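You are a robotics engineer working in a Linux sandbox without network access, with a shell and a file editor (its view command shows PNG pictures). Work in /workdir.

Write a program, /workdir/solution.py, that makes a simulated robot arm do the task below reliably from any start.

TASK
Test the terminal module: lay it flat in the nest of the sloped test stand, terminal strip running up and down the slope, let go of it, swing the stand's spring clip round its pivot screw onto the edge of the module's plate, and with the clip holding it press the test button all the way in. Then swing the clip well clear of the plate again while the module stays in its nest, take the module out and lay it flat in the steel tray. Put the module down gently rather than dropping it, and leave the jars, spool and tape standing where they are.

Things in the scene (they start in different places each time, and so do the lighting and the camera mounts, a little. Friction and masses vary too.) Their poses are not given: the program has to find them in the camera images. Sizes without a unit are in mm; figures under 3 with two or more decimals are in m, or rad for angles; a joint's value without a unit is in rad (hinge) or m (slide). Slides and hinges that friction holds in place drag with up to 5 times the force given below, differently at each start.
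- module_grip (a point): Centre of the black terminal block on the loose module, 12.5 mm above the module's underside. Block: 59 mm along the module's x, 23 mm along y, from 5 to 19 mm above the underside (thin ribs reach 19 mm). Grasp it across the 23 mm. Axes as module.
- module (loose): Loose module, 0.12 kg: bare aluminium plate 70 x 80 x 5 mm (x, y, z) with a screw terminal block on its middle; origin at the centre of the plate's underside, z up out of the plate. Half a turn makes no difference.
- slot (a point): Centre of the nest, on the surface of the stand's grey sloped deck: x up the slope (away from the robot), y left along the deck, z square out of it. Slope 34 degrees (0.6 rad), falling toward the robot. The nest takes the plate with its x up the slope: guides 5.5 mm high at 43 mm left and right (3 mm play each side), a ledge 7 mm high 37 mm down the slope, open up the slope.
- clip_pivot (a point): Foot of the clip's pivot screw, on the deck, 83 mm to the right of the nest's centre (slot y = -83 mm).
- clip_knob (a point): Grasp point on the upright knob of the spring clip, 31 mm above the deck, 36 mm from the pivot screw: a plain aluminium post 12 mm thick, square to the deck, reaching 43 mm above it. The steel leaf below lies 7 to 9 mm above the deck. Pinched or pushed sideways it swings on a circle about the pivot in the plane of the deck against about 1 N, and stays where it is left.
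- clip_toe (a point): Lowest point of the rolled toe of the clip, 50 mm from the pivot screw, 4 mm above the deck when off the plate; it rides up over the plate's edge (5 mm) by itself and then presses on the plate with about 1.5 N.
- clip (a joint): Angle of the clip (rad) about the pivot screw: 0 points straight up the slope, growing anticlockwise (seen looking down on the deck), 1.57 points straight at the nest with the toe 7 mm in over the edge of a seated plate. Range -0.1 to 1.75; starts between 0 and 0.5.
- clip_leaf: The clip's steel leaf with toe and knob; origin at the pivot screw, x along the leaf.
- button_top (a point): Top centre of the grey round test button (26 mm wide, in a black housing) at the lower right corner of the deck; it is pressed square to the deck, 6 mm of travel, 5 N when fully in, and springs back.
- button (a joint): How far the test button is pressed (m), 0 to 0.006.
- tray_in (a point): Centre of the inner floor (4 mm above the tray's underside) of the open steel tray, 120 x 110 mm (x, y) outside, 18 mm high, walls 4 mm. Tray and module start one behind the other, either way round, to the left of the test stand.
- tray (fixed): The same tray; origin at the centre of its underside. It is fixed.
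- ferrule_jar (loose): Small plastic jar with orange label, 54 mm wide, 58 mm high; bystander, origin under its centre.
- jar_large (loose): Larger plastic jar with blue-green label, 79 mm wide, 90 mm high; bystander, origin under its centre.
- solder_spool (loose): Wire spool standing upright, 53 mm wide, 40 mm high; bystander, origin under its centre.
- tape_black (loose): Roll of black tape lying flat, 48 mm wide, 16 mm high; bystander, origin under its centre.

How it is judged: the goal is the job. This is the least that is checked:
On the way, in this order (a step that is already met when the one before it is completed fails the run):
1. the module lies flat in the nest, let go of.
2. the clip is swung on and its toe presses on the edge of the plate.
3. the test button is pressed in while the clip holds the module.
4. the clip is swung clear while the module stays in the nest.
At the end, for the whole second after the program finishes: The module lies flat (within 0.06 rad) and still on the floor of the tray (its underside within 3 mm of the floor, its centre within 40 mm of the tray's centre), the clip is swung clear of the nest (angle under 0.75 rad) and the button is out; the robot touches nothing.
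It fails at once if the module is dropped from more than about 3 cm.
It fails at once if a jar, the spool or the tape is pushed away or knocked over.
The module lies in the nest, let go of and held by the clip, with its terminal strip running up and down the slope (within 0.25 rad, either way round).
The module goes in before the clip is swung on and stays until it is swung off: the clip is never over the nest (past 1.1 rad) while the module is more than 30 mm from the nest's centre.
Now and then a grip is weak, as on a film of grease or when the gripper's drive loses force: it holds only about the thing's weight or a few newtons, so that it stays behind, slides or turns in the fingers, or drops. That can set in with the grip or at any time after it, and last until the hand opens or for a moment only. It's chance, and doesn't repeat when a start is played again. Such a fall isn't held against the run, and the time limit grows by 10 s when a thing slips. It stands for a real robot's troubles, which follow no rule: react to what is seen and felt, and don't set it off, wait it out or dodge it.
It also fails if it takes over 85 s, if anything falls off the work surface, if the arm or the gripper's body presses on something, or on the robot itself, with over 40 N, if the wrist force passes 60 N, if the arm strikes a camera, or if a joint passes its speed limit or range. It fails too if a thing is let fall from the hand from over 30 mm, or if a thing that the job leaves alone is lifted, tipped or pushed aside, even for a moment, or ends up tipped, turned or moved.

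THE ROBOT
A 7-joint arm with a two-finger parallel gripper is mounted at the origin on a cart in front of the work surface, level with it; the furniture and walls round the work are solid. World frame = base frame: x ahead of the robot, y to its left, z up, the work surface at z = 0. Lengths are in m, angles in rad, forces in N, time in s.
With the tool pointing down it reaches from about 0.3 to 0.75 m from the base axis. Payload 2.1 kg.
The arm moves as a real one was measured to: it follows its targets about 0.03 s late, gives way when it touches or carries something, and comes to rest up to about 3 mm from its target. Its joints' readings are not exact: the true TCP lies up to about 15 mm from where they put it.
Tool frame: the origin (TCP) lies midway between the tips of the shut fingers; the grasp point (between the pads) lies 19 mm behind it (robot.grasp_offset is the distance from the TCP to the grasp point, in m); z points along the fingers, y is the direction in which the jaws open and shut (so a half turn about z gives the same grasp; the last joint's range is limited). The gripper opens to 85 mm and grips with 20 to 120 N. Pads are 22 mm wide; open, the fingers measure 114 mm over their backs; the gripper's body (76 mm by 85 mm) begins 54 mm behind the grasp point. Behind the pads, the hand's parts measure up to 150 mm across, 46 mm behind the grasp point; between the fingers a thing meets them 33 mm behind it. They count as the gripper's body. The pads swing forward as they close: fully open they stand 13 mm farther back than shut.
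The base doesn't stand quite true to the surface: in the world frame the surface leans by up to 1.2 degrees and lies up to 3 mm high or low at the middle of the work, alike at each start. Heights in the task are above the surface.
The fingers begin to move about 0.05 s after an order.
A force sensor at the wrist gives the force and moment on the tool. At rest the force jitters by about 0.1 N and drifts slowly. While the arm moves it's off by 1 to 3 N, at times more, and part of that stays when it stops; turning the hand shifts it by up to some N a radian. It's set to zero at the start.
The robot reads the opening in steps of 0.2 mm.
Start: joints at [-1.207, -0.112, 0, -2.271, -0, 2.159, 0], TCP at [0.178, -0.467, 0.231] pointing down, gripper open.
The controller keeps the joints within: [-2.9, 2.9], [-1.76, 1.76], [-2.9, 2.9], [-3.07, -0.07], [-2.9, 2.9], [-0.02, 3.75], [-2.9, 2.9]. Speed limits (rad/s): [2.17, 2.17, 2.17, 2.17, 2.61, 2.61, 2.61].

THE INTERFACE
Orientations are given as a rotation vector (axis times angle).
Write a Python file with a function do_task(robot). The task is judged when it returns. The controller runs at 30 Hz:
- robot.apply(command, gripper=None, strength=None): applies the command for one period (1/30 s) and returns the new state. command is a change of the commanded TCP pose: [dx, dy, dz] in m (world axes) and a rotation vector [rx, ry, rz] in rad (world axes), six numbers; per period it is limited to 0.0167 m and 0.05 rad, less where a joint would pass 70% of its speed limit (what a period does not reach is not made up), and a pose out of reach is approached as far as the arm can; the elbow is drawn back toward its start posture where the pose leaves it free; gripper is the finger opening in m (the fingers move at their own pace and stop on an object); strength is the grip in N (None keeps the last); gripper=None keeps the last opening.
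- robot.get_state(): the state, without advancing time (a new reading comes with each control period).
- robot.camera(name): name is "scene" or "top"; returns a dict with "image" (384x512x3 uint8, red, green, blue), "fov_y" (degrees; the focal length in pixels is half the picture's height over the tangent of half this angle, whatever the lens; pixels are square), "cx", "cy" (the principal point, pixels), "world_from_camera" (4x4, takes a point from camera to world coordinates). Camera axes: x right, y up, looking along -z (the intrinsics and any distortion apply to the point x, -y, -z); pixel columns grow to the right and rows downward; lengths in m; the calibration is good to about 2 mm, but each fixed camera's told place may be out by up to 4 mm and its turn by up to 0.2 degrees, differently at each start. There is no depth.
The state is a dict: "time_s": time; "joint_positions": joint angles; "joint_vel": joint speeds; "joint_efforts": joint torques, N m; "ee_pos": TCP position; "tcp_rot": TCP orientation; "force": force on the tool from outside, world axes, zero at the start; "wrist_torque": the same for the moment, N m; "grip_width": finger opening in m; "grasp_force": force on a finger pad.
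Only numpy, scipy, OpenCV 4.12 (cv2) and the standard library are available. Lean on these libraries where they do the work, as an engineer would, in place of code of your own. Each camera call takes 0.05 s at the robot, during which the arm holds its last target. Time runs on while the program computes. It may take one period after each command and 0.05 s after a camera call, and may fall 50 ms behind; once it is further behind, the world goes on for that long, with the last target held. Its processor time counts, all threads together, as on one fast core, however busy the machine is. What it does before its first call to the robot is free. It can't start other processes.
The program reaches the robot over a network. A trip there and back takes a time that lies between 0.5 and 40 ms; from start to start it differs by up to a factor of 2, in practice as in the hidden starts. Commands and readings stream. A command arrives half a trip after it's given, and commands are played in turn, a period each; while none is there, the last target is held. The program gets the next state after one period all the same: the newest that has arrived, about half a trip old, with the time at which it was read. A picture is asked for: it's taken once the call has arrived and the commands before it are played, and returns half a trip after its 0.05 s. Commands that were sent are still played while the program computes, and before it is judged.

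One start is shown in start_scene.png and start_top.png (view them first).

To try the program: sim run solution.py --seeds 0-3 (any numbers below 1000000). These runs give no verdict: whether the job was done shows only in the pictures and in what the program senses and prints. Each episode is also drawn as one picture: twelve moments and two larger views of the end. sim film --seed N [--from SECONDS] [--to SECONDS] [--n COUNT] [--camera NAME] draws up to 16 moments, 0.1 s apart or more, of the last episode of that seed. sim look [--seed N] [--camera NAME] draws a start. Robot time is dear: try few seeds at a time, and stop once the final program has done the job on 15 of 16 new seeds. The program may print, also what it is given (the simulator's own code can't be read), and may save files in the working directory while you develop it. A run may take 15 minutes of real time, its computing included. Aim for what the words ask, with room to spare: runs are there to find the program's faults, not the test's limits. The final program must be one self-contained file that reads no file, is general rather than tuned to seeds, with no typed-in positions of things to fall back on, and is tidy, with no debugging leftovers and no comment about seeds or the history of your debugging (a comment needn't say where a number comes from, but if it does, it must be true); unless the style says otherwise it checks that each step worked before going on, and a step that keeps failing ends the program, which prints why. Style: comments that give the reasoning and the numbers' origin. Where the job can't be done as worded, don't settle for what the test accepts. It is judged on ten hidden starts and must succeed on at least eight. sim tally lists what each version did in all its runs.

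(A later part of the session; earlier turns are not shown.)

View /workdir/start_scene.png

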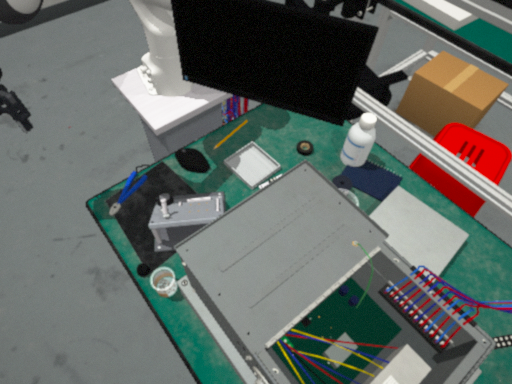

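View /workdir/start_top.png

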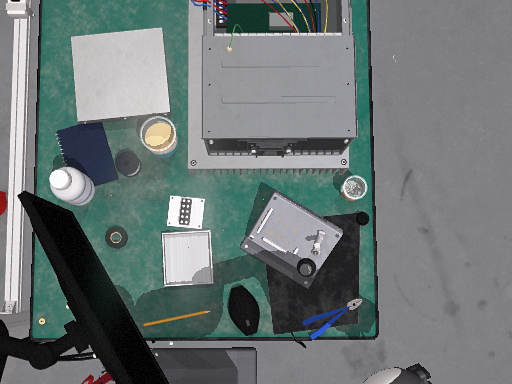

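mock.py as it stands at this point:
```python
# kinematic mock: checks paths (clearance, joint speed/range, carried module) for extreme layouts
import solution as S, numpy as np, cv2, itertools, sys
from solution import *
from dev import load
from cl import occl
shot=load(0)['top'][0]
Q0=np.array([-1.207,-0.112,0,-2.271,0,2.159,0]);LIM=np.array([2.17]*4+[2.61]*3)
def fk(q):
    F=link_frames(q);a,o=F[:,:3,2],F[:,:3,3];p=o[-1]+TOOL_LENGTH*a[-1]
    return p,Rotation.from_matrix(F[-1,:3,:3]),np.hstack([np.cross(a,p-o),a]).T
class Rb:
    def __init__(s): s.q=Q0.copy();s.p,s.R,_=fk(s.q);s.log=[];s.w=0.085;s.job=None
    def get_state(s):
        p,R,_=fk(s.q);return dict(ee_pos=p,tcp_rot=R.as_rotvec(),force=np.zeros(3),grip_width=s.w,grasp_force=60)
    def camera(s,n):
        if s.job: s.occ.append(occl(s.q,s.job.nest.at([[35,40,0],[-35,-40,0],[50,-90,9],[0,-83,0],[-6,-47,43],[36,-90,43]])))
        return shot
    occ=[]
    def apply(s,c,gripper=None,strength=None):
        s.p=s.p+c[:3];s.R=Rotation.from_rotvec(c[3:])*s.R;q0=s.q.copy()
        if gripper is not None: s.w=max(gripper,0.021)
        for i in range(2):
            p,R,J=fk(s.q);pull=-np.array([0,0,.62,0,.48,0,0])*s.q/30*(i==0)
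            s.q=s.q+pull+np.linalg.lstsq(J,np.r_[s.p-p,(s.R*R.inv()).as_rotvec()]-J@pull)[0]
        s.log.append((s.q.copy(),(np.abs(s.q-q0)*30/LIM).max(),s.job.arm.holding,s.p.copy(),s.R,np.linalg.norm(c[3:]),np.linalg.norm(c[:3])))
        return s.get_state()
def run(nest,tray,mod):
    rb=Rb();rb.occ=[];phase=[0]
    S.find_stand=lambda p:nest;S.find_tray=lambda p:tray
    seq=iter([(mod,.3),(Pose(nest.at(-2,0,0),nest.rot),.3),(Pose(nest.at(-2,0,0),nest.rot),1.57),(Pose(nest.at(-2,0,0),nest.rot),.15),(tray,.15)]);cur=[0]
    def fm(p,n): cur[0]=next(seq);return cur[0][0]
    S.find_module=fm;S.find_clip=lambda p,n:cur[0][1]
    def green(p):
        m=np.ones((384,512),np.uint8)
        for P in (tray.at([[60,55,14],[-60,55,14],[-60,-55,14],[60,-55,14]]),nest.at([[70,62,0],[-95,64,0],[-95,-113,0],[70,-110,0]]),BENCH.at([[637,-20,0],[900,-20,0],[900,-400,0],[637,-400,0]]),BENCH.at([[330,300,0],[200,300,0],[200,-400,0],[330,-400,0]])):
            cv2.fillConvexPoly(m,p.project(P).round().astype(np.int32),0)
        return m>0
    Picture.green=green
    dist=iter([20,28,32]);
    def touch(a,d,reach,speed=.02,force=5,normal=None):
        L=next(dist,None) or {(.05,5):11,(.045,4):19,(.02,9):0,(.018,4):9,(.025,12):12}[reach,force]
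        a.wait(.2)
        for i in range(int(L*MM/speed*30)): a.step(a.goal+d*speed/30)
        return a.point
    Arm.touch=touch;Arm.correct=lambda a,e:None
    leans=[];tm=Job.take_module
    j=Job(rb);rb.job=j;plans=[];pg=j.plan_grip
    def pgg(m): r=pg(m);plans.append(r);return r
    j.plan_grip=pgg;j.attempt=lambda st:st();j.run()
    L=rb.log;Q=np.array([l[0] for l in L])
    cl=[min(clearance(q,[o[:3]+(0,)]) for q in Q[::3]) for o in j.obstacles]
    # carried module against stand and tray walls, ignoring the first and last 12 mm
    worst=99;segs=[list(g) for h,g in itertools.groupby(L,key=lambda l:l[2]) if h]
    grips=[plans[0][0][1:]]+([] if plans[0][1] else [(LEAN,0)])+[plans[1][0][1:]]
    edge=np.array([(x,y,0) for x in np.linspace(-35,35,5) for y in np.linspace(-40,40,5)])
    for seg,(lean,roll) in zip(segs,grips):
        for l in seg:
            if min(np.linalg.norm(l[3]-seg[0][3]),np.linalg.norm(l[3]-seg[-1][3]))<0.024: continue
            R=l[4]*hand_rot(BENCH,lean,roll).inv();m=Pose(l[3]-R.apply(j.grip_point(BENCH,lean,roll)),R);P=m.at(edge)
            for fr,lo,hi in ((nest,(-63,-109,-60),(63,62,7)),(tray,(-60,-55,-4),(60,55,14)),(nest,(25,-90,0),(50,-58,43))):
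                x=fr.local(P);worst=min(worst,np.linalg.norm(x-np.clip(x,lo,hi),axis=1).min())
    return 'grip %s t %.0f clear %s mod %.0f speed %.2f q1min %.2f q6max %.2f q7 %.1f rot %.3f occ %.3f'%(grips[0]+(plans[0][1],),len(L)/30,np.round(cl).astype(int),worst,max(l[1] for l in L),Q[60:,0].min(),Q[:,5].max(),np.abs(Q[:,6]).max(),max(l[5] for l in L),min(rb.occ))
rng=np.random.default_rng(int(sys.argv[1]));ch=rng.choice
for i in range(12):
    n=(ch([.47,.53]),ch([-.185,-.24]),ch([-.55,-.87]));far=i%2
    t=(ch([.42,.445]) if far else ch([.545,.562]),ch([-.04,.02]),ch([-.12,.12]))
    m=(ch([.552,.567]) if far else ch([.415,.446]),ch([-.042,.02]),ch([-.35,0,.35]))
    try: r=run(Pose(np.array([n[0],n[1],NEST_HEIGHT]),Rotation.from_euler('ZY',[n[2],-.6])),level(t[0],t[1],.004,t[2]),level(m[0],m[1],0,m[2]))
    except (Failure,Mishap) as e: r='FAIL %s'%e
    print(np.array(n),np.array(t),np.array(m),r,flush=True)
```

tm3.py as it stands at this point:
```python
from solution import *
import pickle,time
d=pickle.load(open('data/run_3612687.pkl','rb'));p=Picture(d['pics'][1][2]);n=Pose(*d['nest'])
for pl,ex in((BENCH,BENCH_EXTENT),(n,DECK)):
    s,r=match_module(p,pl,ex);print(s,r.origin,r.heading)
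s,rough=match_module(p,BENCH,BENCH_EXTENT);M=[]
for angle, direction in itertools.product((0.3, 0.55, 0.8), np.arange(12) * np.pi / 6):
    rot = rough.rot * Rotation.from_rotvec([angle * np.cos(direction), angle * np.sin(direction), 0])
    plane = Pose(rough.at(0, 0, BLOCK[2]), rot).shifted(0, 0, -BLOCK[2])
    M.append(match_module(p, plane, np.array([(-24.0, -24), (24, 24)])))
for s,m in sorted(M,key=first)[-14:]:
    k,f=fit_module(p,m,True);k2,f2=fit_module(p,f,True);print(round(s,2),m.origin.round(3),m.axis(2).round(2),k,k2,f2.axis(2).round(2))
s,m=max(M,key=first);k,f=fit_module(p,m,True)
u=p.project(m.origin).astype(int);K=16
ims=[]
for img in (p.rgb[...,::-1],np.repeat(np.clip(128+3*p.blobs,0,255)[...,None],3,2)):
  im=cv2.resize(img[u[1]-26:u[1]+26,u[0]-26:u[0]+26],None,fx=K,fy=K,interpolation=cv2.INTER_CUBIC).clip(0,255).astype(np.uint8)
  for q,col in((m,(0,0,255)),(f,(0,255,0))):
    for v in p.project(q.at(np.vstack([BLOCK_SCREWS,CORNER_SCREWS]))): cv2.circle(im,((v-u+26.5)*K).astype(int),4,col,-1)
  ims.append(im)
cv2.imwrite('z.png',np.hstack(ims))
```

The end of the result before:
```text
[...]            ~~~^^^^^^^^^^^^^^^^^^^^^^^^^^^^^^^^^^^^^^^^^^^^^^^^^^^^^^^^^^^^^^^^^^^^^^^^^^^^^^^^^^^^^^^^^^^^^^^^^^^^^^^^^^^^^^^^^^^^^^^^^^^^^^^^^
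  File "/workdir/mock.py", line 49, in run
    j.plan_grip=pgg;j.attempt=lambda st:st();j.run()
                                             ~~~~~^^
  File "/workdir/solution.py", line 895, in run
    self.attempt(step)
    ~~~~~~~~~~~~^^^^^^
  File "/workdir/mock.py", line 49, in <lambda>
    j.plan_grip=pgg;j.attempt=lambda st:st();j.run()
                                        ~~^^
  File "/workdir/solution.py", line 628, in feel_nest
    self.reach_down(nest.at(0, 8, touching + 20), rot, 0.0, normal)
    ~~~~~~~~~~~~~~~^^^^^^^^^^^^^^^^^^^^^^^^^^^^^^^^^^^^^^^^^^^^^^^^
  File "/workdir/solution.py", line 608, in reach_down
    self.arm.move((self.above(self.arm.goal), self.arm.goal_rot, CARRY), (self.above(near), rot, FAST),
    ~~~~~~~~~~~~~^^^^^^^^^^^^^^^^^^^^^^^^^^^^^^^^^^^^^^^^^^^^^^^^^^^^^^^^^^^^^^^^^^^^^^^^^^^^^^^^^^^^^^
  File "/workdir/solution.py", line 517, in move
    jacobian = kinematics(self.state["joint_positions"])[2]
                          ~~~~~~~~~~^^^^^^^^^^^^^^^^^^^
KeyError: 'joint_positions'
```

```bash
cd /workdir; sed -i 's/return dict(ee_pos=p,/return dict(joint_positions=s.q,ee_pos=p,/' mock.py; sed -n 1,480p solution.py
```

```bash
cd /workdir; sed -n '480,$p' solution.py; python3 - <<'E'
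import pickle,numpy as np
from scipy.spatial.transform import Rotation as R
d=pickle.load(open('data/run_3612687.pkl','rb'));L=d['log']
p=L[0]['ee_pos']+sum(l['c'][:3] for l in L[:-60]); 
P=L[0]['ee_pos']+np.cumsum([l['c'][:3] for l in L],0)
print([np.linalg.norm(P[i]-l['ee_pos']).round(4) for i,l in enumerate(L) if l['tag'].endswith('release') and not L[i+1]['tag'].endswith('release')])
E
```

```text
"""Test the terminal module in the sloped stand, then lay it in the tray.

The top camera finds the stand, the module and the tray. Camera and joint readings
disagree by up to 2 cm while the nest has 3 mm of play, so the shut fingers first feel
the empty nest; the offset found there turns readings into camera coordinates for the
rest of the run. Heights are always felt, and each step is checked by touch or by a
new picture.

Lengths are in m and angles in rad; points in a thing's own frame are given in mm.
"Given" numbers are from the task description.
"""
import contextlib
import itertools
from operator import itemgetter
from typing import NamedTuple

import cv2
import numpy as np
from scipy import ndimage
from scipy.interpolate import make_interp_spline
from scipy.optimize import least_squares
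from scipy.spatial import cKDTree
from scipy.spatial.transform import Rotation, Slerp

cv2.setNumThreads(1)  # the processor time of all threads counts against the clock

MM = 1e-3
RATE = 30
UP = np.array([0.0, 0.0, 1.0])
TRIES = 5
FLAT = 0.08  # tilt that the camera can tell from none; it sees tilt to about 0.02

# Stand, in the frame of the nest. Slope, guide, ledge and clip are given. The rest was
# measured in top pictures, rectified and averaged; the nest's height was triangulated
# with both cameras.
SLOPE = 0.6
NEST_HEIGHT = 0.0645
PINS = np.array([(x, y, 0) for x in (-20, 20) for y in (-20, 0, 20)], float)
DECK = np.array([(-63, -109), (63, 59)], float)
GUIDE_Y = 43
LEDGE_EDGE = (-37, 0, 7)
PIVOT = np.array([0.0, -83.0, 0.0])
KNOB_ARM, KNOB_RADIUS, KNOB_GRIP, KNOB_TOP = 36, 6, 31, 43
CLIP_RANGE = (-0.1, 1.76)
CLIP_ON, CLIP_OFF = np.pi / 2, 0.15
BUTTON_TOP = (-46, -83, 19.5)  # its height was felt
BUTTON_TRAVEL = 6
# Solid outlines: the body up to the top of the ledge, and the side with clip and button.
STAND_BOXES = [((*DECK[0], -90), (*DECK[1], 7)), ((DECK[0, 0], DECK[0, 1], 0), (55, -58, KNOB_TOP))]

# Module and tray: sizes given, screw positions measured as for the stand.
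PLATE = (70, 80, 5)
BLOCK = (59, 23, 19)
BLOCK_SCREWS = np.array([(x, y, 19) for x in range(-24, 25, 12) for y in (-5, 5)], float)
CORNER_SCREWS = np.array([(x, y, 5) for x in (-29, 29) for y in (-34, 34)], float)
SCREWS = np.vstack([BLOCK_SCREWS, CORNER_SCREWS])
SCREW_SIGNS = np.c_[[1] * len(BLOCK_SCREWS) + [-1] * len(CORNER_SCREWS)]  # light, dark
TRAY = (120, 110, 18)
TRAY_WALL = 4

# Hand.
PAD_HALF_WIDTH = 11       # given
FINGER_THICKNESS = 7      # at the tip
JAWS_OPEN = 0.046         # 11 mm clear of each side of the block, tips still over the plate
JAWS_SWING = 2.2          # mm that the tips advance when closing from there on the block
GRIP_FORCE = 60
# Square to the deck the wrist would be stretched straight (singular) and the forearm
# would meet the monitor. The hand therefore leans up the slope, about the jaws' axis,
# and takes the module with that same lean so that the plate arrives parallel to the deck.
LEAN = 0.45
# With this heading the lean points to the right, away from both monitor and chassis.
SIDEWAYS = -np.pi / 2

first = itemgetter(0)


class Failure(Exception):
    """A step cannot be done; the message says why."""


class Mishap(Exception):
    """This attempt at a step went wrong; look again and retry."""


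# ---------------------------------------------------------------------------- geometry

class Pose(NamedTuple):
    origin: np.ndarray
    rot: Rotation

    def at(self, *point):
        """World position of a local point (x, y, z in mm), or of an array of them."""
        return self.origin + self.rot.apply(np.squeeze(point) * MM)

    def local(self, world):
        return self.rot.apply(world - self.origin, inverse=True) / MM

    def axis(self, index):
        return self.rot.as_matrix()[:, index]

    @property
    def heading(self):
        return np.arctan2(self.axis(0)[1], self.axis(0)[0])

    def shifted(self, *offset):
        return Pose(self.at(*offset), self.rot)

    def turned(self, angle):
        return Pose(self.origin, self.rot * Rotation.from_euler("z", angle))


def level(x, y, z, heading=0.0):
    return Pose(np.array([x, y, z], float), Rotation.from_euler("z", heading))


def distance_to_box(points, low, high):
    return np.linalg.norm(points - np.clip(points, low, high), axis=1)


def hand_rot(thing, lean=LEAN, roll=0.0, turn=0.0):
    """Fingers down onto a thing, the wrist leaning to its +x (lean) and -y (roll)."""
    return thing.rot * Rotation.from_euler("XYZ", [roll, lean, turn]) * Rotation.from_euler("x", np.pi)


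def tip_drop(lean, roll=0.0, jaws=0.0):
    """How far (mm) the lowest corner of the fingers lies below the TCP."""
    return PAD_HALF_WIDTH * abs(np.sin(lean)) + (jaws / MM / 2 + FINGER_THICKNESS) * abs(np.sin(roll))


# ------------------------------------------------------------------------------ vision

class Picture:
    """A picture from the top camera, with its calibration."""

    def __init__(self, shot):
        self.rgb = shot["image"].astype(np.float32)
        self.grey = self.rgb.mean(axis=2)
        self.blobs = cv2.GaussianBlur(self.grey, (0, 0), 0.8) - cv2.GaussianBlur(self.grey, (0, 0), 1.6)
        self.focal = len(self.rgb) / 2 / np.tan(np.radians(shot["fov_y"]) / 2)
        self.centre = np.array([shot["cx"], shot["cy"]])
        self.axes = shot["world_from_camera"][:3, :3]
        self.eye = shot["world_from_camera"][:3, 3]

    def project(self, points):
        p = (points - self.eye) @ self.axes
        return self.centre + self.focal * p[..., :2] * [1, -1] / -p[..., 2:]

    def unproject(self, pixels, height):
        xy = (pixels - self.centre) * [1, -1] / self.focal
        rays = np.column_stack([xy, -np.ones(len(xy))]) @ self.axes.T
        return self.eye + rays * (height - self.eye[2]) / rays[:, 2:]

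    def rectify(self, image, plane, extent, height, step):
        """Resample an image on a plane: rows along its x, columns along its y (mm)."""
        rows, columns = ((extent[1] - extent[0]) / step).astype(int)
        cells = np.float32([(0, 0), (columns, 0), (0, rows), (columns, rows)])
        corners = plane.at(np.column_stack([extent[0] + step * cells[:, ::-1], [height] * 4]))
        warp = cv2.getPerspectiveTransform(cells, self.project(corners).astype(np.float32))
        return cv2.warpPerspective(image, warp, (columns, rows), borderMode=cv2.BORDER_REPLICATE,
                                   flags=cv2.INTER_LINEAR | cv2.WARP_INVERSE_MAP)

    def green(self):
        """Where the bench's mat shows. The ratio holds in light and in shadow alike."""
        red, green = self.rgb[..., 0], self.rgb[..., 1]
        return (green - red) / (green + 10) > 0.12


BENCH = level(0, 0, 0)
BENCH_EXTENT = np.array([(270, -420), (700, 250)], float)  # what the arm can reach of it


def find_stand(picture):
    """Pose of the nest, from the six orange contact pins in it."""
    red, blue = picture.rgb[..., 0], picture.rgb[..., 2]
    orange = (red - blue) / (red + blue + 30)
    orange = np.clip(orange - cv2.medianBlur(orange, 5), 0, None) * (red > picture.rgb[..., 1])
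    labels, count = ndimage.label(cv2.dilate((orange > 0.2).astype(np.uint8), np.ones((3, 3))))
    if count < len(PINS) - 1:
        raise Failure("the pins of the stand are not in the picture")
    pixels = np.array(ndimage.center_of_mass(orange, labels, range(1, count + 1)))[:, ::-1]
    spots = picture.unproject(pixels, NEST_HEIGHT)[:, :2]

    def nest(x, y, heading):
        return Pose(np.array([x, y, NEST_HEIGHT]), Rotation.from_euler("ZY", [heading, -SLOPE]))

    def misses(params):
        seen = picture.project(nest(*params).at(PINS))
        return (seen - pixels[nearest.query(seen)[1]]).ravel()

    # Any two spots 40 mm apart may be the ends of the lower row. The slope rises away
    # from the robot, which settles the half turn.
    nearest, guesses = cKDTree(pixels), []
    for right, left in itertools.permutations(spots, 2):
        row = left - right
        if row[1] > 0 and abs(np.hypot(*row) - 0.040) < 0.003:
            heading = np.arctan2(-row[0], row[1])
            guesses.append([*nest(*(left + right) / 2, heading).at(20, 0, 0)[:2], heading])
    if guesses:
        guess = min(guesses, key=lambda g: np.minimum(np.abs(misses(g)), 2).sum())
        fit = least_squares(misses, guess, loss="cauchy", f_scale=0.3, x_scale=[MM, MM, 0.03])
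        if np.sum(np.hypot(*fit.fun.reshape(-1, 2).T) < 0.7) >= len(PINS) - 1:
            return nest(*fit.x)
    raise Failure("the pins of the stand are not in the picture")


def find_tray(picture):
    """Pose of the tray's floor: the light grey patch whose outline has the tray's size."""
    metal = (~picture.green() & (picture.rgb.min(axis=2) > 70)).astype(np.float32)
    mask = (picture.rectify(metal, BENCH, BENCH_EXTENT, TRAY[2] * 0.75, 1) > 0.5).astype(np.uint8)
    # The dark inner sides of the walls cut thin lines into the patch, so it is filled
    # first; opening then parts it from whatever it nearly touches.
    for outline in cv2.findContours(mask, cv2.RETR_LIST, cv2.CHAIN_APPROX_SIMPLE)[0]:
        if cv2.contourArea(outline) < 2 * TRAY[0] * TRAY[1]:
            cv2.drawContours(mask, [outline], 0, 1, cv2.FILLED)
    mask = cv2.morphologyEx(mask, cv2.MORPH_OPEN, cv2.getStructuringElement(cv2.MORPH_ELLIPSE, (25, 25)))
    found = []
    for outline in cv2.findContours(mask, cv2.RETR_EXTERNAL, cv2.CHAIN_APPROX_SIMPLE)[0]:
        centre, size, degrees = cv2.minAreaRect(np.ascontiguousarray(outline[..., ::-1]))
        heading = np.radians(degrees + (90 if size[0] < size[1] else 0))
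        error = np.abs(np.sort(size)[::-1] - TRAY[:2]).max()
        found.append((error, *(BENCH_EXTENT[0] + centre) * MM, (heading + np.pi / 2) % np.pi - np.pi / 2))
    error, x, y, heading = min(found, default=(np.inf, 0, 0, 0))
    if error > 9:
        raise Failure("the tray is not in the picture")
    return level(x, y, TRAY_WALL * MM, heading)


MATCH_STEP = 2  # mm, about a pixel


def module_template(heading):
    """The middle of the module from above: light plate, black block, light screws."""
    fine = np.arange(-31.75, 32, 0.5)
    points = np.stack(np.meshgrid(fine, fine, [0], indexing="ij"), -1).reshape(-1, 3)
    xy = Rotation.from_euler("z", -heading).apply(points)[:, :2]
    block = np.all(np.abs(xy) < np.divide(BLOCK[:2], 2), axis=1)
    screws = cKDTree(BLOCK_SCREWS[:, :2]).query(xy)[0] < 3.3
    image = (~block | screws).astype(np.float32).reshape(len(fine), -1)
    return cv2.resize(cv2.GaussianBlur(image, (0, 0), 2), (32, 32), interpolation=cv2.INTER_AREA)


TEMPLATES = {a: module_template(a) for a in np.linspace(-np.pi / 2, np.pi / 2, 24, endpoint=False)}


def match_module(picture, plane, extent):
    """Best (correlation, pose) of the module lying on a plane within an extent."""
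    grey = np.sqrt(picture.grey)  # the root plays down shadows on the plate
    extent = extent + [[-32], [32]]
    view = picture.rectify(grey, plane, extent, BLOCK_SCREWS[0, 2], MATCH_STEP)
    found = []
    for heading, template in TEMPLATES.items():
        _, score, _, (column, row) = cv2.minMaxLoc(cv2.matchTemplate(view, template, cv2.TM_CCOEFF_NORMED))
        found.append((score, *extent[0] + MATCH_STEP * (np.array([row, column]) + 15.5), heading))
    score, x, y, heading = max(found)
    return score, plane.shifted(x, y, 0).turned(heading)


def screw_contrast(picture, module, reach, step):
    """Pixels within a reach of where each screw should be, and how screw-like they look."""
    shifts = np.mgrid[-reach:reach + step / 2:step, -reach:reach + step / 2:step].reshape(2, -1).T
    pixels = picture.project(module.at(SCREWS))[:, None] + shifts
    return pixels, SCREW_SIGNS * cv2.remap(picture.blobs, pixels.astype(np.float32), None, cv2.INTER_CUBIC)


def fit_module(picture, start, may_tilt):
    """Refine a pose on the 14 screws; returns how many of them agree, and the pose.

    The block's screws stand 14 mm above the plate's, so a tilt shifts one set against
    the other. The height cannot be seen from above and stays as it is.
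    """
    pixels, contrast = screw_contrast(picture, start, reach=2, step=0.1)  # screws are 5 pixels apart
    seen = pixels[range(len(SCREWS)), contrast.argmax(axis=1)]

    def moved(params):
        x, y, turn, *tilt = params
        return Pose(start.at(x, y, 0), start.rot * Rotation.from_rotvec([*(tilt or (0, 0)), turn]))

    fit = least_squares(lambda params: (picture.project(moved(params).at(SCREWS)) - seen).ravel(),
                        np.zeros(5 if may_tilt else 3), loss="cauchy", f_scale=0.3, x_scale="jac", max_nfev=15)
    agree = (np.hypot(*fit.fun.reshape(-1, 2).T) < 0.6) & (contrast.max(axis=1) > 4)
    return agree.sum(), moved(fit.x)


def leaning_guesses(picture, rough):
    """The likeliest poses near a rough one for a module that leans on something."""
    guesses = []
    for angle, direction, turn in itertools.product((0.2, 0.4, 0.55, 0.7, 0.85), np.arange(16) * np.pi / 8,
                                                    (-0.24, -0.12, 0, 0.12, 0.24)):
        rot = rough.rot * Rotation.from_rotvec([angle * np.cos(direction), angle * np.sin(direction), 0])
        pose = Pose(rough.at(0, 0, BLOCK[2]), rot).shifted(0, 0, -BLOCK[2]).turned(turn)
        pixels, contrast = screw_contrast(picture, pose, reach=8, step=0.8)
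        score = np.clip(contrast, -15, 15).sum(axis=0)  # no screw may outvote the others
        screw = pose.at(SCREWS[0])
        shift = picture.unproject(pixels[0, [score.argmax()]], screw[2])[0] - screw
        guesses.append((score.max(), Pose(pose.origin + shift, pose.rot)))
    return [pose for _, pose in sorted(guesses, key=first)[-5:]]


def find_module(picture, nest):
    """Pose of the module on the bench, in the tray or on the deck, flat or leaning."""
    on_bench, on_deck = match_module(picture, BENCH, BENCH_EXTENT), match_module(picture, nest, DECK)
    # The module correlates at 0.8 or more, clutter at up to 0.45. A module on the deck
    # also matches at bench level, so the deck has the benefit of the doubt.
    _, rough = on_deck if on_deck[0] > max(on_bench[0] - 0.15, 0.5) else on_bench
    _, flat = fit_module(picture, rough, may_tilt=False)
    screws, pose = fit_module(picture, flat, may_tilt=True)
    if screws < len(SCREWS) - 1:
        fits = [fit_module(picture, guess, may_tilt=True) for guess in leaning_guesses(picture, rough)]
        screws, pose = max([(screws, pose), *fits], key=first)
    if screws < len(BLOCK_SCREWS):
        raise Failure("the module is not to be seen right way up")
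    if pose.axis(2) @ flat.axis(2) > np.cos(FLAT):
        return flat
    # It must rest on its lowest corner: slide it along the line of sight until it does.
    sight = picture.eye - pose.origin
    lowest = flat.local(corners_of(pose))[:, 2].min() * MM
    return Pose(pose.origin - sight * lowest / (sight @ flat.axis(2)), pose.rot)


def clip_frame(nest, angle):
    return nest.shifted(*PIVOT).turned(angle)


def find_clip(picture, nest):
    """Angle of the clip: where knob top, leaf and toe are brighter than their surroundings.

    Comparing each part with what lies just round it makes shadows harmless.
    """
    def grid(xs, ys, z):
        return np.array(list(itertools.product(xs, ys, [z])), float)

    def rings(*radii):
        return np.array([(KNOB_ARM + r * np.cos(a), r * np.sin(a), KNOB_TOP)
                         for r in radii for a in np.arange(16) * np.pi / 8])

    along = range(12, 31, 3)
    parts = [(2, rings(2, 4.5), rings(8.5, 10.5)),
             (1, grid(along, (-3, 0, 3), 9), grid(along, (-12, -10, 10, 12), 9)),
             (1, grid((49, 51), (-5, -2, 2, 5), 9), grid((46, 50, 54, 58), (-14, -11, 11, 14), 9))]
    light = np.log(picture.grey + 10)
    angles = np.arange(*CLIP_RANGE, 0.025)
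    frames = [clip_frame(nest, angle) for angle in angles]

    def sample(points):
        pixels = picture.project(np.array([frame.at(points) for frame in frames]))
        return cv2.remap(light, pixels.astype(np.float32), None, cv2.INTER_LINEAR)

    score = sum(weight * np.clip(np.percentile(sample(inside), 25, axis=1)
                                 - np.percentile(sample(around), 55, axis=1), 0, 0.3)
                for weight, inside, around in parts)
    score = ndimage.gaussian_filter1d(score, 1.5, mode="nearest")
    if score.max() < 0.15:  # the clip scores 0.45 or more, bare deck about 0
        raise Failure("the clip is not to be seen")
    return angles[score.argmax()]


def lies_on(module, plane):
    return module.axis(2) @ plane.axis(2) > np.cos(FLAT) and abs(plane.local(module.origin)[2]) < 8


def corners_of(module):
    return module.at([(x * PLATE[0] / 2, y * PLATE[1] / 2, 0) for x in (-1, 1) for y in (-1, 1)])


def in_nest(module, nest):
    """Between the guides and near the ledge, allowing 1 mm for the camera."""
    x, y, _ = nest.local(corners_of(module)).T
    return lies_on(module, nest) and np.abs(y).max() < GUIDE_Y + 1 and -1.5 < x.min() - LEDGE_EDGE[0] < 7


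def in_tray(module, tray):
    inside = np.divide(TRAY[:2], 2) - TRAY_WALL + 2
    return lies_on(module, tray) and np.all(np.abs(tray.local(corners_of(module))[:, :2]) < inside)


# --------------------------------------------------------------------------- clearance

# The arm has the Franka geometry (modified DH: a, d, alpha), which reproduces the
# reported TCP from the reported joints.
LINKS = [(0, 0.333, 0), (0, 0, -np.pi / 2), (0, 0.316, np.pi / 2), (0.0825, 0, np.pi / 2),
         (-0.0825, 0.384, -np.pi / 2), (0, 0, np.pi / 2), (0.088, 0, np.pi / 2)]
TOOL_LENGTH = 0.2804
SPEED_LIMITS = np.array([2.17] * 4 + [2.61] * 3)  # given
WORK_POSTURE = np.array([-0.3, 0.2, 0, -2.3, 0, 2.5, 0])
ELBOW_PULL = np.array([0, 0, 0.5, 0, 0.4, 0, 0])  # in logged moves joints 3 and 5 drift to 0

# Spheres (link, x, y, z, radius in mm) round the forearm, the wrist with its connector
# and the gripper's body, checked against top pictures and against gentle contacts.
ARM_SPHERES = np.array(
    [(4, 0, 70 - 40 * t, -200 * t, 50 + 5 * t) for t in np.linspace(0, 1, 6)]
    + [(5, 0, 0, 0, 50), (5, 88, 35, 0, 47), (5, 88, -10, 0, 50),
       (6, 0, 0, 70, 46), (6, 35, 52, 85, 20), (6, 52, 35, 85, 20), (6, 0, 0, 130, 42),
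       (6, 0, 0, 175, 42), (6, 0, 56, 212, 19), (6, 0, -56, 212, 19)])

# The fixed furniture that hems in the work, as keep-out boxes measured with the two
# cameras: frame, opposite corners and the margin wanted, in mm. The margin is widest
# for the monitor, since the forearm's place also depends on where the elbow drifts.
FURNITURE = [(level(0.122, -0.020, 0, 0.524), (0, 0, 105), (485, 25, 389), 20),  # monitor
             (BENCH, (652, -345, 0), (1100, -66, 276), 15),   # chassis
             (BENCH, (637, -380, 0), (1100, -20, 65), 10),    # its heat sink
             (BENCH, (655, -20, 0), (1100, 200, 92), 20),     # back of the bench, with the large jar
             (BENCH, (260, -450, -50), (1100, 350, 0), 10)]   # bench top


def link_frames(joints):
    frames, frame = [], np.eye(4)
    for (a, d, alpha), angle in zip(LINKS, joints):
        ca, sa, c, s = np.cos(alpha), np.sin(alpha), np.cos(angle), np.sin(angle)
        frame = frame @ [[c, -s, 0, a], [s * ca, c * ca, -sa, -d * sa], [s * sa, c * sa, ca, d * ca], [0, 0, 0, 1]]
        frames.append(frame)
    return np.array(frames)


def kinematics(joints):
    """Position and rotation matrix of the TCP, and its Jacobian."""
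    frames = link_frames(joints)
    axes, origins = frames[:, :3, 2], frames[:, :3, 3]
    tcp = origins[-1] + TOOL_LENGTH * axes[-1]
    return tcp, frames[-1, :3, :3], np.hstack([np.cross(axes, tcp - origins), axes]).T


def posture(point, rot):
    """The joints the controller will settle on for a TCP pose, or None if out of reach."""
    joints = WORK_POSTURE.copy()
    joints[6] = joints[0] - Pose(point, rot).heading
    for _ in range(10):
        tcp, matrix, jacobian = kinematics(joints)
        error = np.r_[point - tcp, Rotation.from_matrix(rot.as_matrix() @ matrix.T).as_rotvec()]
        pull = -ELBOW_PULL * joints
        joints += np.clip(pull + np.linalg.lstsq(jacobian, error - jacobian @ pull)[0], -0.3, 0.3)
    # Joint 6 straightens the wrist at pi; joint 7 ends at 2.9.
    return joints if np.linalg.norm(error) < 0.005 and joints[5] < 3.0 and abs(joints[6]) < 2.7 else None


def clearance(joints, obstacles):
    """Least distance (mm) from the arm to the obstacles, beyond their margins."""
    if joints is None:
        return -np.inf
    frames = link_frames(joints)[ARM_SPHERES[:, 0].astype(int)]
    centres = np.einsum("nij,nj->ni", frames[:, :3, :3], ARM_SPHERES[:, 1:4] * MM) + frames[:, :3, 3]
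    return min(np.min(distance_to_box(frame.local(centres), low, high) - ARM_SPHERES[:, 4]) - margin
               for frame, low, high, margin in obstacles)


# --------------------------------------------------------------------------------- arm

FAST, CARRY, SLOW = 0.35, 0.25, 0.1  # m/s
TURN_SPEED = 1.1  # rad/s


class Arm:
    """Moves and guarded moves of the TCP, in the coordinates of the top camera."""

    def __init__(self, robot):
        self.robot = robot
        self.state = robot.get_state()
        self.offset = np.zeros(3)  # reading minus camera coordinates
        self.goal, self.goal_rot = self.point, self.rot
        self.holding = False

    @property
    def point(self):
        return self.state["ee_pos"] - self.offset

    @property
    def rot(self):
        return Rotation.from_rotvec(self.state["tcp_rot"])

    def correct(self, error):
        """Take note that the TCP is really at its supposed place minus error."""
        self.offset = self.offset + error
        self.goal = self.goal - error

    def command_to(self, goal, goal_rot):
        return np.r_[goal - self.goal, (goal_rot * self.goal_rot.inv()).as_rotvec()]

    def step(self, goal=None, goal_rot=None, **grip):
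        goal = self.goal if goal is None else goal
        goal_rot = self.goal_rot if goal_rot is None else goal_rot
        self.state = self.robot.apply(self.command_to(goal, goal_rot), **grip)
```

```text
        self.state = self.robot.apply(self.command_to(goal, goal_rot), **grip)
        self.goal, self.goal_rot = goal, goal_rot
        if self.holding and self.state["grip_width"] < (BLOCK[1] - 6) * MM:
            self.holding = False
            raise Mishap("the module slipped out of the fingers")

    def wait(self, seconds, **grip):
        for _ in range(round(seconds * RATE)):
            self.step(**grip)

    def plan(self, waypoints):
        """The pose for each period (a function, so fractions do too) and their number.

        The legs run at constant speed, and a 0.3 s filter rounds the corners.
        """
        times, points, rots = [0.0], [self.goal], [self.goal_rot]
        for point, rot, speed in waypoints:
            angle = (rot * rots[-1].inv()).magnitude()
            times.append(times[-1] + max(np.linalg.norm(point - points[-1]) / speed, angle / TURN_SPEED, 0.01))
            points.append(point)
            rots.append(rot)
        clock = np.minimum(np.arange(0, times[-1] + 1 / RATE, 1 / RATE), times[-1])
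        turns = (Slerp(times, Rotation.concatenate(rots))(clock) * rots[0].inv()).as_rotvec()
        path = np.column_stack([np.interp(clock, times, p) for p in np.transpose(points)] + [turns])
        window = np.hanning(11)[1:-1]
        path = np.pad(path, [(len(window) // 2,), (0,)], "edge")
        path = ndimage.convolve1d(path, window / window.sum(), axis=0, mode="nearest")
        curve = make_interp_spline(range(len(path)), path, k=1)
        return (lambda k: (curve(k)[:3], Rotation.from_rotvec(curve(k)[3:]) * rots[0])), len(path) - 1

    def move(self, *waypoints, jaws=None):
        """Pass through waypoints (point, rotation, speed); back off if something is hit."""
        pose_at, end = self.plan(waypoints)
        k, forces = 0.0, [self.state["force"]]
        while k < end:
            # The controller drops whatever would take a joint past 70% of its limit,
            # which would lose track of the goal, so the pace is held to 55%.
            jacobian = kinematics(self.state["joint_positions"])[2]
            speeds = np.linalg.lstsq(jacobian, self.command_to(*pose_at(min(k + 1, end))))[0] * RATE
            k = min(k + 1 / max(1, np.abs(speeds / SPEED_LIMITS).max() / 0.55), end)
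            self.step(*pose_at(k), gripper=jaws)
            # Turning and moving the hand shift the reading by up to about 10 N in a second.
            forces = forces[-RATE:] + [self.state["force"]]
            if np.linalg.norm(forces[-1] - forces[0]) > 20:
                for back in (1.5, 3, 4, 5, 5.5):
                    self.step(*pose_at(max(k - back, 0)))
                raise Mishap("the hand ran into something")

    def settle(self):
        """Come to rest in free space and trim away what friction leaves of the move."""
        self.wait(0.17)
        goal, goal_rot = self.goal, self.goal_rot
        self.goal, self.goal_rot = self.point, self.rot
        self.move((goal, goal_rot, SLOW))

    def touch(self, direction, reach, speed=0.02, force=5.0, normal=None):
        """Advance until something pushes back, then ease off; the TCP there, or None.

        A moving arm misreads the force by 1 to 3 N (given), hence the 5 N; a push that
        fades as soon as the arm stops was no contact.
        """
        normal = -direction if normal is None else normal
        self.wait(0.13)
        if np.linalg.norm(self.goal - self.point) > 0.012:
            self.goal, self.goal_rot = self.point, self.rot
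            raise Mishap("the arm is not where it was sent")
        rest = self.state["force"]
        for _ in range(int(reach / speed * RATE)):
            self.step(self.goal + direction * speed / RATE)
            if (self.state["force"] - rest) @ normal > force:
                self.wait(0.1)
                if (self.state["force"] - rest) @ normal > 0.6 * force:
                    point = self.point
                    self.step(self.goal + direction * ((point - self.goal) @ direction))
                    return point
        return None

    def set_jaws(self, width):
        """Open or close until the fingers stand still."""
        self.wait(0.17, gripper=width, strength=GRIP_FORCE)
        for _ in range(RATE):
            before = self.state["grip_width"]
            self.wait(0.07)
            if abs(self.state["grip_width"] - before) < 0.5 * MM:
                return


# --------------------------------------------------------------------------------- job

CARRY_HEIGHT = 30  # mm above bench, tray floor or deck
HOVER_HEIGHT = 19  # mm; leaves room for a module that has sagged in the fingers
GATE = (-30, 90, CARRY_HEIGHT)  # beside the low end of the deck: the module's way in and out


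class Job:
    def __init__(self, robot):
        self.arm = Arm(robot)
        self.picture = Picture(robot.camera("top"))
        self.nest = find_stand(self.picture)
        self.tray = find_tray(self.picture)
        self.module = find_module(self.picture, self.nest)
        self.clip = find_clip(self.picture, self.nest)
        self.deck_rot = hand_rot(self.nest)
        # Half of the tray's 16 mm of play goes to keeping the knuckles off the heat sink.
        self.tray_spot = self.tray.shifted(-8, 0, 0).turned(SIDEWAYS)
        self.obstacles = FURNITURE + [(self.nest, *STAND_BOXES[0], 10)]
        # The raised knob is the highest point of the stand.
        self.over_stand = self.nest.at(KNOB_ARM + KNOB_RADIUS, 0, KNOB_TOP)[2] + 0.02
        # How far (mm) arm and fingers yield to the clip's drag; updated after each swing.
        self.give = 10

    def above(self, point):
        return np.array([point[0], point[1], max(point[2], self.over_stand)])

    def look(self):
        """Draw the empty hand back to the right of the stand and see module and clip anew."""
        arm = self.arm
        aside = self.above(self.nest.origin + [-0.13, -0.15, 0])
        # Leaning to the right takes the forearm out of the camera's way too.
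        rot = Rotation.from_euler("x", 0.3) * self.deck_rot
        arm.move((self.above(arm.goal), arm.goal_rot, CARRY), (aside, rot, FAST))
        self.picture = Picture(arm.robot.camera("top"))
        self.module = find_module(self.picture, self.nest)
        self.clip = find_clip(self.picture, self.nest)

    def reach_down(self, point, rot, jaws, normal):
        """Cross over the stand, then come down along a surface's normal to a point."""
        near = point + 0.015 * normal
        self.arm.move((self.above(self.arm.goal), self.arm.goal_rot, CARRY), (self.above(near), rot, FAST),
                      (near, rot, CARRY), (point, rot, SLOW), jaws=jaws)

    # -- registering the hand to the stand

    def feel_nest(self):
        """Touch deck, left guide and ledge with the shut fingers; each fixes one axis."""
        arm, nest, rot = self.arm, self.nest, self.deck_rot
        uphill, left, normal = nest.rot.as_matrix().T
        touching = tip_drop(LEAN)
        skimming = touching + 2

        def feel(what, direction, reach, point_on, towards):
            point = arm.touch(direction, reach, speed=0.025, normal=towards)
            if point is None:
                raise Mishap(f"the fingers did not find the {what}")
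            miss = (point - point_on) @ towards
            arm.correct(direction * miss / (direction @ towards))

        # Readings and camera together may be 24 mm out, mostly across the line of sight.
        self.reach_down(nest.at(0, 8, touching + 20), rot, 0.0, normal)
        feel("deck", -normal, 0.048, nest.at(0, 0, touching), normal)
        arm.move((nest.at(0, 8, skimming), rot, SLOW))
        feel("guide", left, 0.06, nest.at(0, GUIDE_Y - FINGER_THICKNESS, 0), -left)
        # The ledge's edge meets the slanted end face of the fingers.
        arm.move((nest.at(-5, 10, skimming), rot, SLOW))
        feel("ledge", -uphill, 0.06, nest.at(*LEDGE_EDGE), -rot.apply(UP))

    # -- handling the module

    def room(self, module, lean, roll):
        """Clearance of the arm at a module, above it and on the way to or from the stand."""
        point, rot = self.grip_point(module, lean, roll), hand_rot(module, lean, roll)
        turn = Slerp([0, 1], Rotation.concatenate([rot, self.deck_rot]))
        return min(clearance(posture(point + rise * UP + share * (self.nest.origin - point), turn(share)),
                             self.obstacles)
                   for rise, share in ((0, 0), (0.06, 0), (0.05, 0.2), (0.05, 0.4)))

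    def plan_grip(self, module):
        """The (module pose, lean, roll) to grasp with, and whether it suits the nest.

        Near the robot the monitor calls for a forward lean; further out the chassis
        forbids one. A roll sets the pads askew on the block, so it is the last resort:
        0.1 rad of it is rated as bad as 6 mm of margin lost.
        """
        ends = [end for end in (module, module.turned(np.pi))
                if np.cos(end.heading - self.nest.heading) > np.cos(2.0)]
        for end, lean in itertools.product(ends, (LEAN, LEAN + 0.12)):
            if self.room(end, lean, 0) >= 0:
                return (end, lean, 0), True
        merit, best = -np.inf, None
        for roll in (0, 0.08, -0.08, 0.16, -0.16, 0.24, -0.24):
            for end, lean in itertools.product(ends, (0, 0.1, -0.1, 0.25, LEAN, 0.6)):
                if merit < -60 * abs(roll):
                    rating = min(self.room(end, lean, roll), 0) - 60 * abs(roll)
                    merit, best = max((merit, best), (rating, (end, lean, roll)), key=first)
        if merit < -30:
            raise Failure("the module lies where the arm cannot reach it")
        return best, False

    def free_spot(self, module, lean, roll):
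        """The nearest bare piece of bench where the module can be regrasped with LEAN."""
        step, margin = 2, 7  # mm
        free = self.picture.rectify(self.picture.green().astype(np.float32), BENCH, BENCH_EXTENT, 0, step)
        free = cv2.medianBlur((free > 0.5).astype(np.uint8), 5)  # crumbs do not count
        own = (corners_of(module)[:, :2] / MM - BENCH_EXTENT[0])[:, ::-1] / step
        own = cv2.convexHull(np.round(own).astype(np.int32))
        cv2.fillConvexPoly(free, own, 1)
        cv2.polylines(free, [own], True, 1, 3)
        footprint = np.ones([(side + 2 * margin) // step for side in PLATE[1::-1]], np.uint8)
        free = cv2.erode(free, footprint, borderValue=0)
        # Try the nearest free point of each 10 mm square, nearest squares first.
        spots = BENCH_EXTENT[0] + step * np.argwhere(free)
        spots = spots[np.argsort(np.linalg.norm(spots - module.origin[:2] / MM, axis=1))]
        spots = spots[np.sort(np.unique(spots // 10, axis=0, return_index=True)[1])]
        # If the bench has none, as may be after a fall, the floor of the tray will do.
        best_room, best = -10, None
        for spot in [*(level(x, y, 0, SIDEWAYS) for x, y in spots[:25] * MM), self.tray_spot]:
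            room = self.room(spot, lean, roll)
            if room > best_room and (room := min(room, self.room(spot, LEAN, 0))) > best_room:
                best_room, best = room, spot
            if best_room >= 0:
                break
        if best is None:
            raise Failure("there is no room on the bench to regrasp the module")
        return best

    def grip_point(self, module, lean, roll, gap=0.5, jaws=BLOCK[1] * MM):
        """TCP with the fingers' lowest corner a gap (mm) above the plate.

        A leaning pad covers more of the block on the side it leans to; the TCP is set
        back so that this patch is over the module's centre of mass.
        """
        return module.at(-11 * np.sin(lean), 0, PLATE[2] + tip_drop(lean, roll, jaws) + gap)

    def grasp(self, module, lean, roll):
        """From just above: feel the plate, rise a little and close on the block.

        Returns the module's pose, corrected by the height that was felt.
        """
        arm, normal = self.arm, module.axis(2)
        point = arm.touch(-normal, 0.05)
        if point is None:
            raise Mishap("the fingers did not find the plate")
        point = point + (JAWS_SWING + 0.3) * MM * normal
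        arm.move((point, arm.goal_rot, SLOW))
        arm.set_jaws(0.0)
        # Squeezed, the pads make the block read about 2 mm narrower than it is.
        if not -5 < arm.state["grip_width"] / MM - BLOCK[1] < 5:
            raise Mishap("the fingers did not close on the block")
        arm.holding = True
        height = (point - self.grip_point(module, lean, roll)) @ normal
        return Pose(module.origin + height * normal, module.rot)

    def release(self):
        self.arm.holding = False
        self.arm.set_jaws(JAWS_OPEN)

    def grazes_stand(self, start, end):
        """Would the plate come within 4 mm of the stand, going straight between two poses?"""
        plate = np.array([(x * PLATE[0], y * PLATE[1], 0) for x in (-0.5, 0, 0.5) for y in (-0.5, 0, 0.5)])
        turn = Slerp([0, 1], Rotation.concatenate([start.rot, end.rot]))
        points = np.vstack([Pose(start.origin + share * (end.origin - start.origin), turn(share)).at(plate)
                            for share in np.linspace(0, 1, 15)])
        return any(distance_to_box(self.nest.local(points), *box).min() < 4 for box in STAND_BOXES)

    def carry(self, module, lean, roll, target):
        """Take the held module to just over a target, staying low all the way.

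        It gets on and off the deck by the gate; should a leg not clear the stand, as
        after a fall, it goes over the top instead.
        """
        stops = [module.shifted(0, 0, CARRY_HEIGHT), target.shifted(0, 0, CARRY_HEIGHT)]
        if self.on_stand(module) != self.on_stand(target):
            stops.insert(1, self.nest.shifted(*GATE))
        if any(self.grazes_stand(*leg) for leg in itertools.pairwise(stops)):
            stops[1:-1] = [Pose(self.above(stop.origin), stop.rot) for stop in (stops[0], stops[-1])]
        route = [(stops[0], SLOW), *((stop, CARRY) for stop in stops[1:]), (target.shifted(0, 0, HOVER_HEIGHT), SLOW)]
        self.arm.move(*[(self.grip_point(pose, lean, roll), hand_rot(pose, lean, roll), speed)
                        for pose, speed in route])

    def set_down(self, normal, reach=0.045):
        """Lower the held module gently until a surface carries it.

        Should it have turned in the fingers, it lands on one edge. A further push with
        the grip eased lets it pivot flat, so that it has nowhere to fall when let go.
        """
        arm = self.arm
        if arm.touch(-normal, reach, force=4.0) is None:
            raise Mishap("the module met nothing to rest on")
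        # The squeeze falls by about 30 N per mm of opening, so this leaves some 12 N.
        arm.step(gripper=arm.state["grip_width"] + 1.6 * MM)
        arm.touch(-normal, 0.02, force=9.0)

    def on_stand(self, module):
        place = self.nest.local(module.origin)
        return place[2] > -8 and np.all((DECK[0] < place[:2]) & (place[:2] < DECK[1]))

    def take_module(self):
        """Pick the module up with a lean that suits nest and tray, and return that lean."""
        arm = self.arm
        if in_nest(self.module, self.nest):
            # Grasping in the middle draws it away from the guide that the clip pushed it to.
            self.module = self.nest.shifted(self.nest.local(self.module.origin)[0], 0, 0)
        (module, lean, roll), suits = self.plan_grip(self.module)
        spot = None if suits else self.free_spot(module, lean, roll)
        # The height of a module that leans on something is only a guess.
        gap = 9 if lies_on(module, BENCH) or lies_on(module, self.nest) else 22
        self.reach_down(self.grip_point(module, lean, roll, gap, JAWS_OPEN), hand_rot(module, lean, roll),
                        JAWS_OPEN, module.axis(2))
        module = self.grasp(module, lean, roll)
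        if not suits:
            # Turn it sideways, where there is room to lean, and grasp it again.
            self.carry(module, lean, roll, spot)
            self.set_down(UP)
            self.release()
            lean = LEAN
            arm.move((arm.goal + 0.006 * UP, arm.goal_rot, SLOW),
                     (self.grip_point(spot, lean, 0, 8, JAWS_OPEN), hand_rot(spot, lean), SLOW))
            module = self.grasp(spot, lean, 0)
        self.module = module
        return lean

    def load_nest(self):
        arm, nest = self.arm, self.nest
        if in_nest(self.module, nest):
            return
        lean = self.take_module()
        # Land 7 mm up the slope, as the block may sit a few mm off in the fingers, then
        # slide down to the ledge just clear of the deck.
        self.carry(self.module, lean, 0, nest.shifted(7, 0, 0))
        arm.settle()
        self.set_down(nest.axis(2))
        arm.move((arm.goal + 0.5 * MM * nest.axis(2), arm.goal_rot, SLOW))
        arm.touch(-nest.axis(0), 0.018, force=4.0)
        self.release()
        self.look()
        if not in_nest(self.module, nest):
            raise Mishap("the module is not seated in the nest")

    def lay_in_tray(self):
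        if in_tray(self.module, self.tray):
            return
        lean = self.take_module()
        self.carry(self.module, lean, 0, self.tray_spot)
        self.set_down(UP)
        self.release()
        self.look()
        if not in_tray(self.module, self.tray):
            raise Mishap("the module is not flat in the tray")

    # -- clip and button

    def swing_clip(self, target):
        """Straddle the knob and push it round with the inside of one pad, then look.

        Pushing leaves the knob free to turn and to rise as the toe climbs the plate.
        The hand turns with the clip, so the pad always pushes squarely.
        """
        arm, nest = self.arm, self.nest
        way = np.sign(target - self.clip)
        jaws = 38  # mm; the post takes up to 24 between the slanted pads

        def pushing(angle, gap=0):
            """Hand pose with the pushing pad a gap (mm) behind the knob."""
            rot = hand_rot(nest, turn=angle)
            # Going off, the pad overhangs the post and meets its top edge first.
            overhang = (KNOB_TOP - KNOB_GRIP) * np.tan(LEAN) * np.sin(angle) if way < 0 else 0
            pad = clip_frame(nest, angle).at(KNOB_ARM, -way * (KNOB_RADIUS + overhang + gap), KNOB_GRIP)
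            return pad - rot.apply([0, way * jaws / 2 * MM, 0]), rot

        point, rot = pushing(self.clip, gap=8)
        self.reach_down(point, rot, jaws * MM, -rot.apply(UP))
        arm.move(*[(*pushing(angle, -self.give), 0.04) for angle in np.linspace(self.clip, target, 10)])
        arm.wait(0.1)
        point, rot = pushing(target, gap=4)
        arm.move((point, rot, SLOW), (point - 0.02 * rot.apply(UP), rot, SLOW))
        self.look()
        self.give = np.clip(self.give + way * (target - self.clip) * KNOB_ARM, 4, 16)
        if not in_nest(self.module, nest):
            raise Failure("the module has left its nest")

    def clip_on(self):
        # Within 0.2 rad the toe is 3 mm or more in, even with the plate at the far guide.
        self.swing_clip(CLIP_ON)
        if abs(self.clip - CLIP_ON) > 0.2:
            raise Mishap("the clip is not on the plate")

    def clip_off(self):
        self.swing_clip(CLIP_OFF)
        if self.clip > 0.5:
            raise Mishap("the clip is not clear of the nest")

    def press_button(self):
        """Press with the fingers' leading corner until the button bottoms."""
        arm, nest = self.arm, self.nest
        x, y, top = BUTTON_TOP
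        x -= PAD_HALF_WIDTH * np.cos(LEAN) - 3
        self.reach_down(nest.at(x, y, top + tip_drop(LEAN) + 6), self.deck_rot, 0.0, nest.axis(2))
        # The spring gives 5 N when fully in, so 12 N can only come from the end stop.
        point = arm.touch(-nest.axis(2), 0.025, force=12.0)
        arm.move((arm.goal + 0.02 * nest.axis(2), arm.goal_rot, SLOW))
        if point is None or abs(nest.local(point)[2] - tip_drop(LEAN) - (top - BUTTON_TRAVEL)) > 3.5:
            raise Mishap("the button did not go all the way in")

    # -- sequence

    def attempt(self, step):
        for _ in range(TRIES):
            try:
                return step()
            except Mishap as mishap:
                print(f"{step.__name__}: {mishap}")
                self.recover()
        raise Failure(f"{step.__name__} went wrong {TRIES} times")

    def recover(self):
        """Get the hand empty, never letting go in mid-air, and take a new look."""
        if self.arm.holding:
            with contextlib.suppress(Mishap):
                self.set_down(UP, reach=0.15)
        self.release()
        self.look()

    def run(self):
        for step in (self.feel_nest, self.load_nest, self.clip_on, self.press_button, self.clip_off,
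                     self.lay_in_tray):
            self.attempt(step)


def do_task(robot):
    try:
        Job(robot).run()
        print("done")
    except (Failure, Mishap) as reason:
        print(f"stopped: {reason}")
[np.float64(0.0008), np.float64(0.0011), np.float64(0.0072), np.float64(0.001), np.float64(0.0012)]
```

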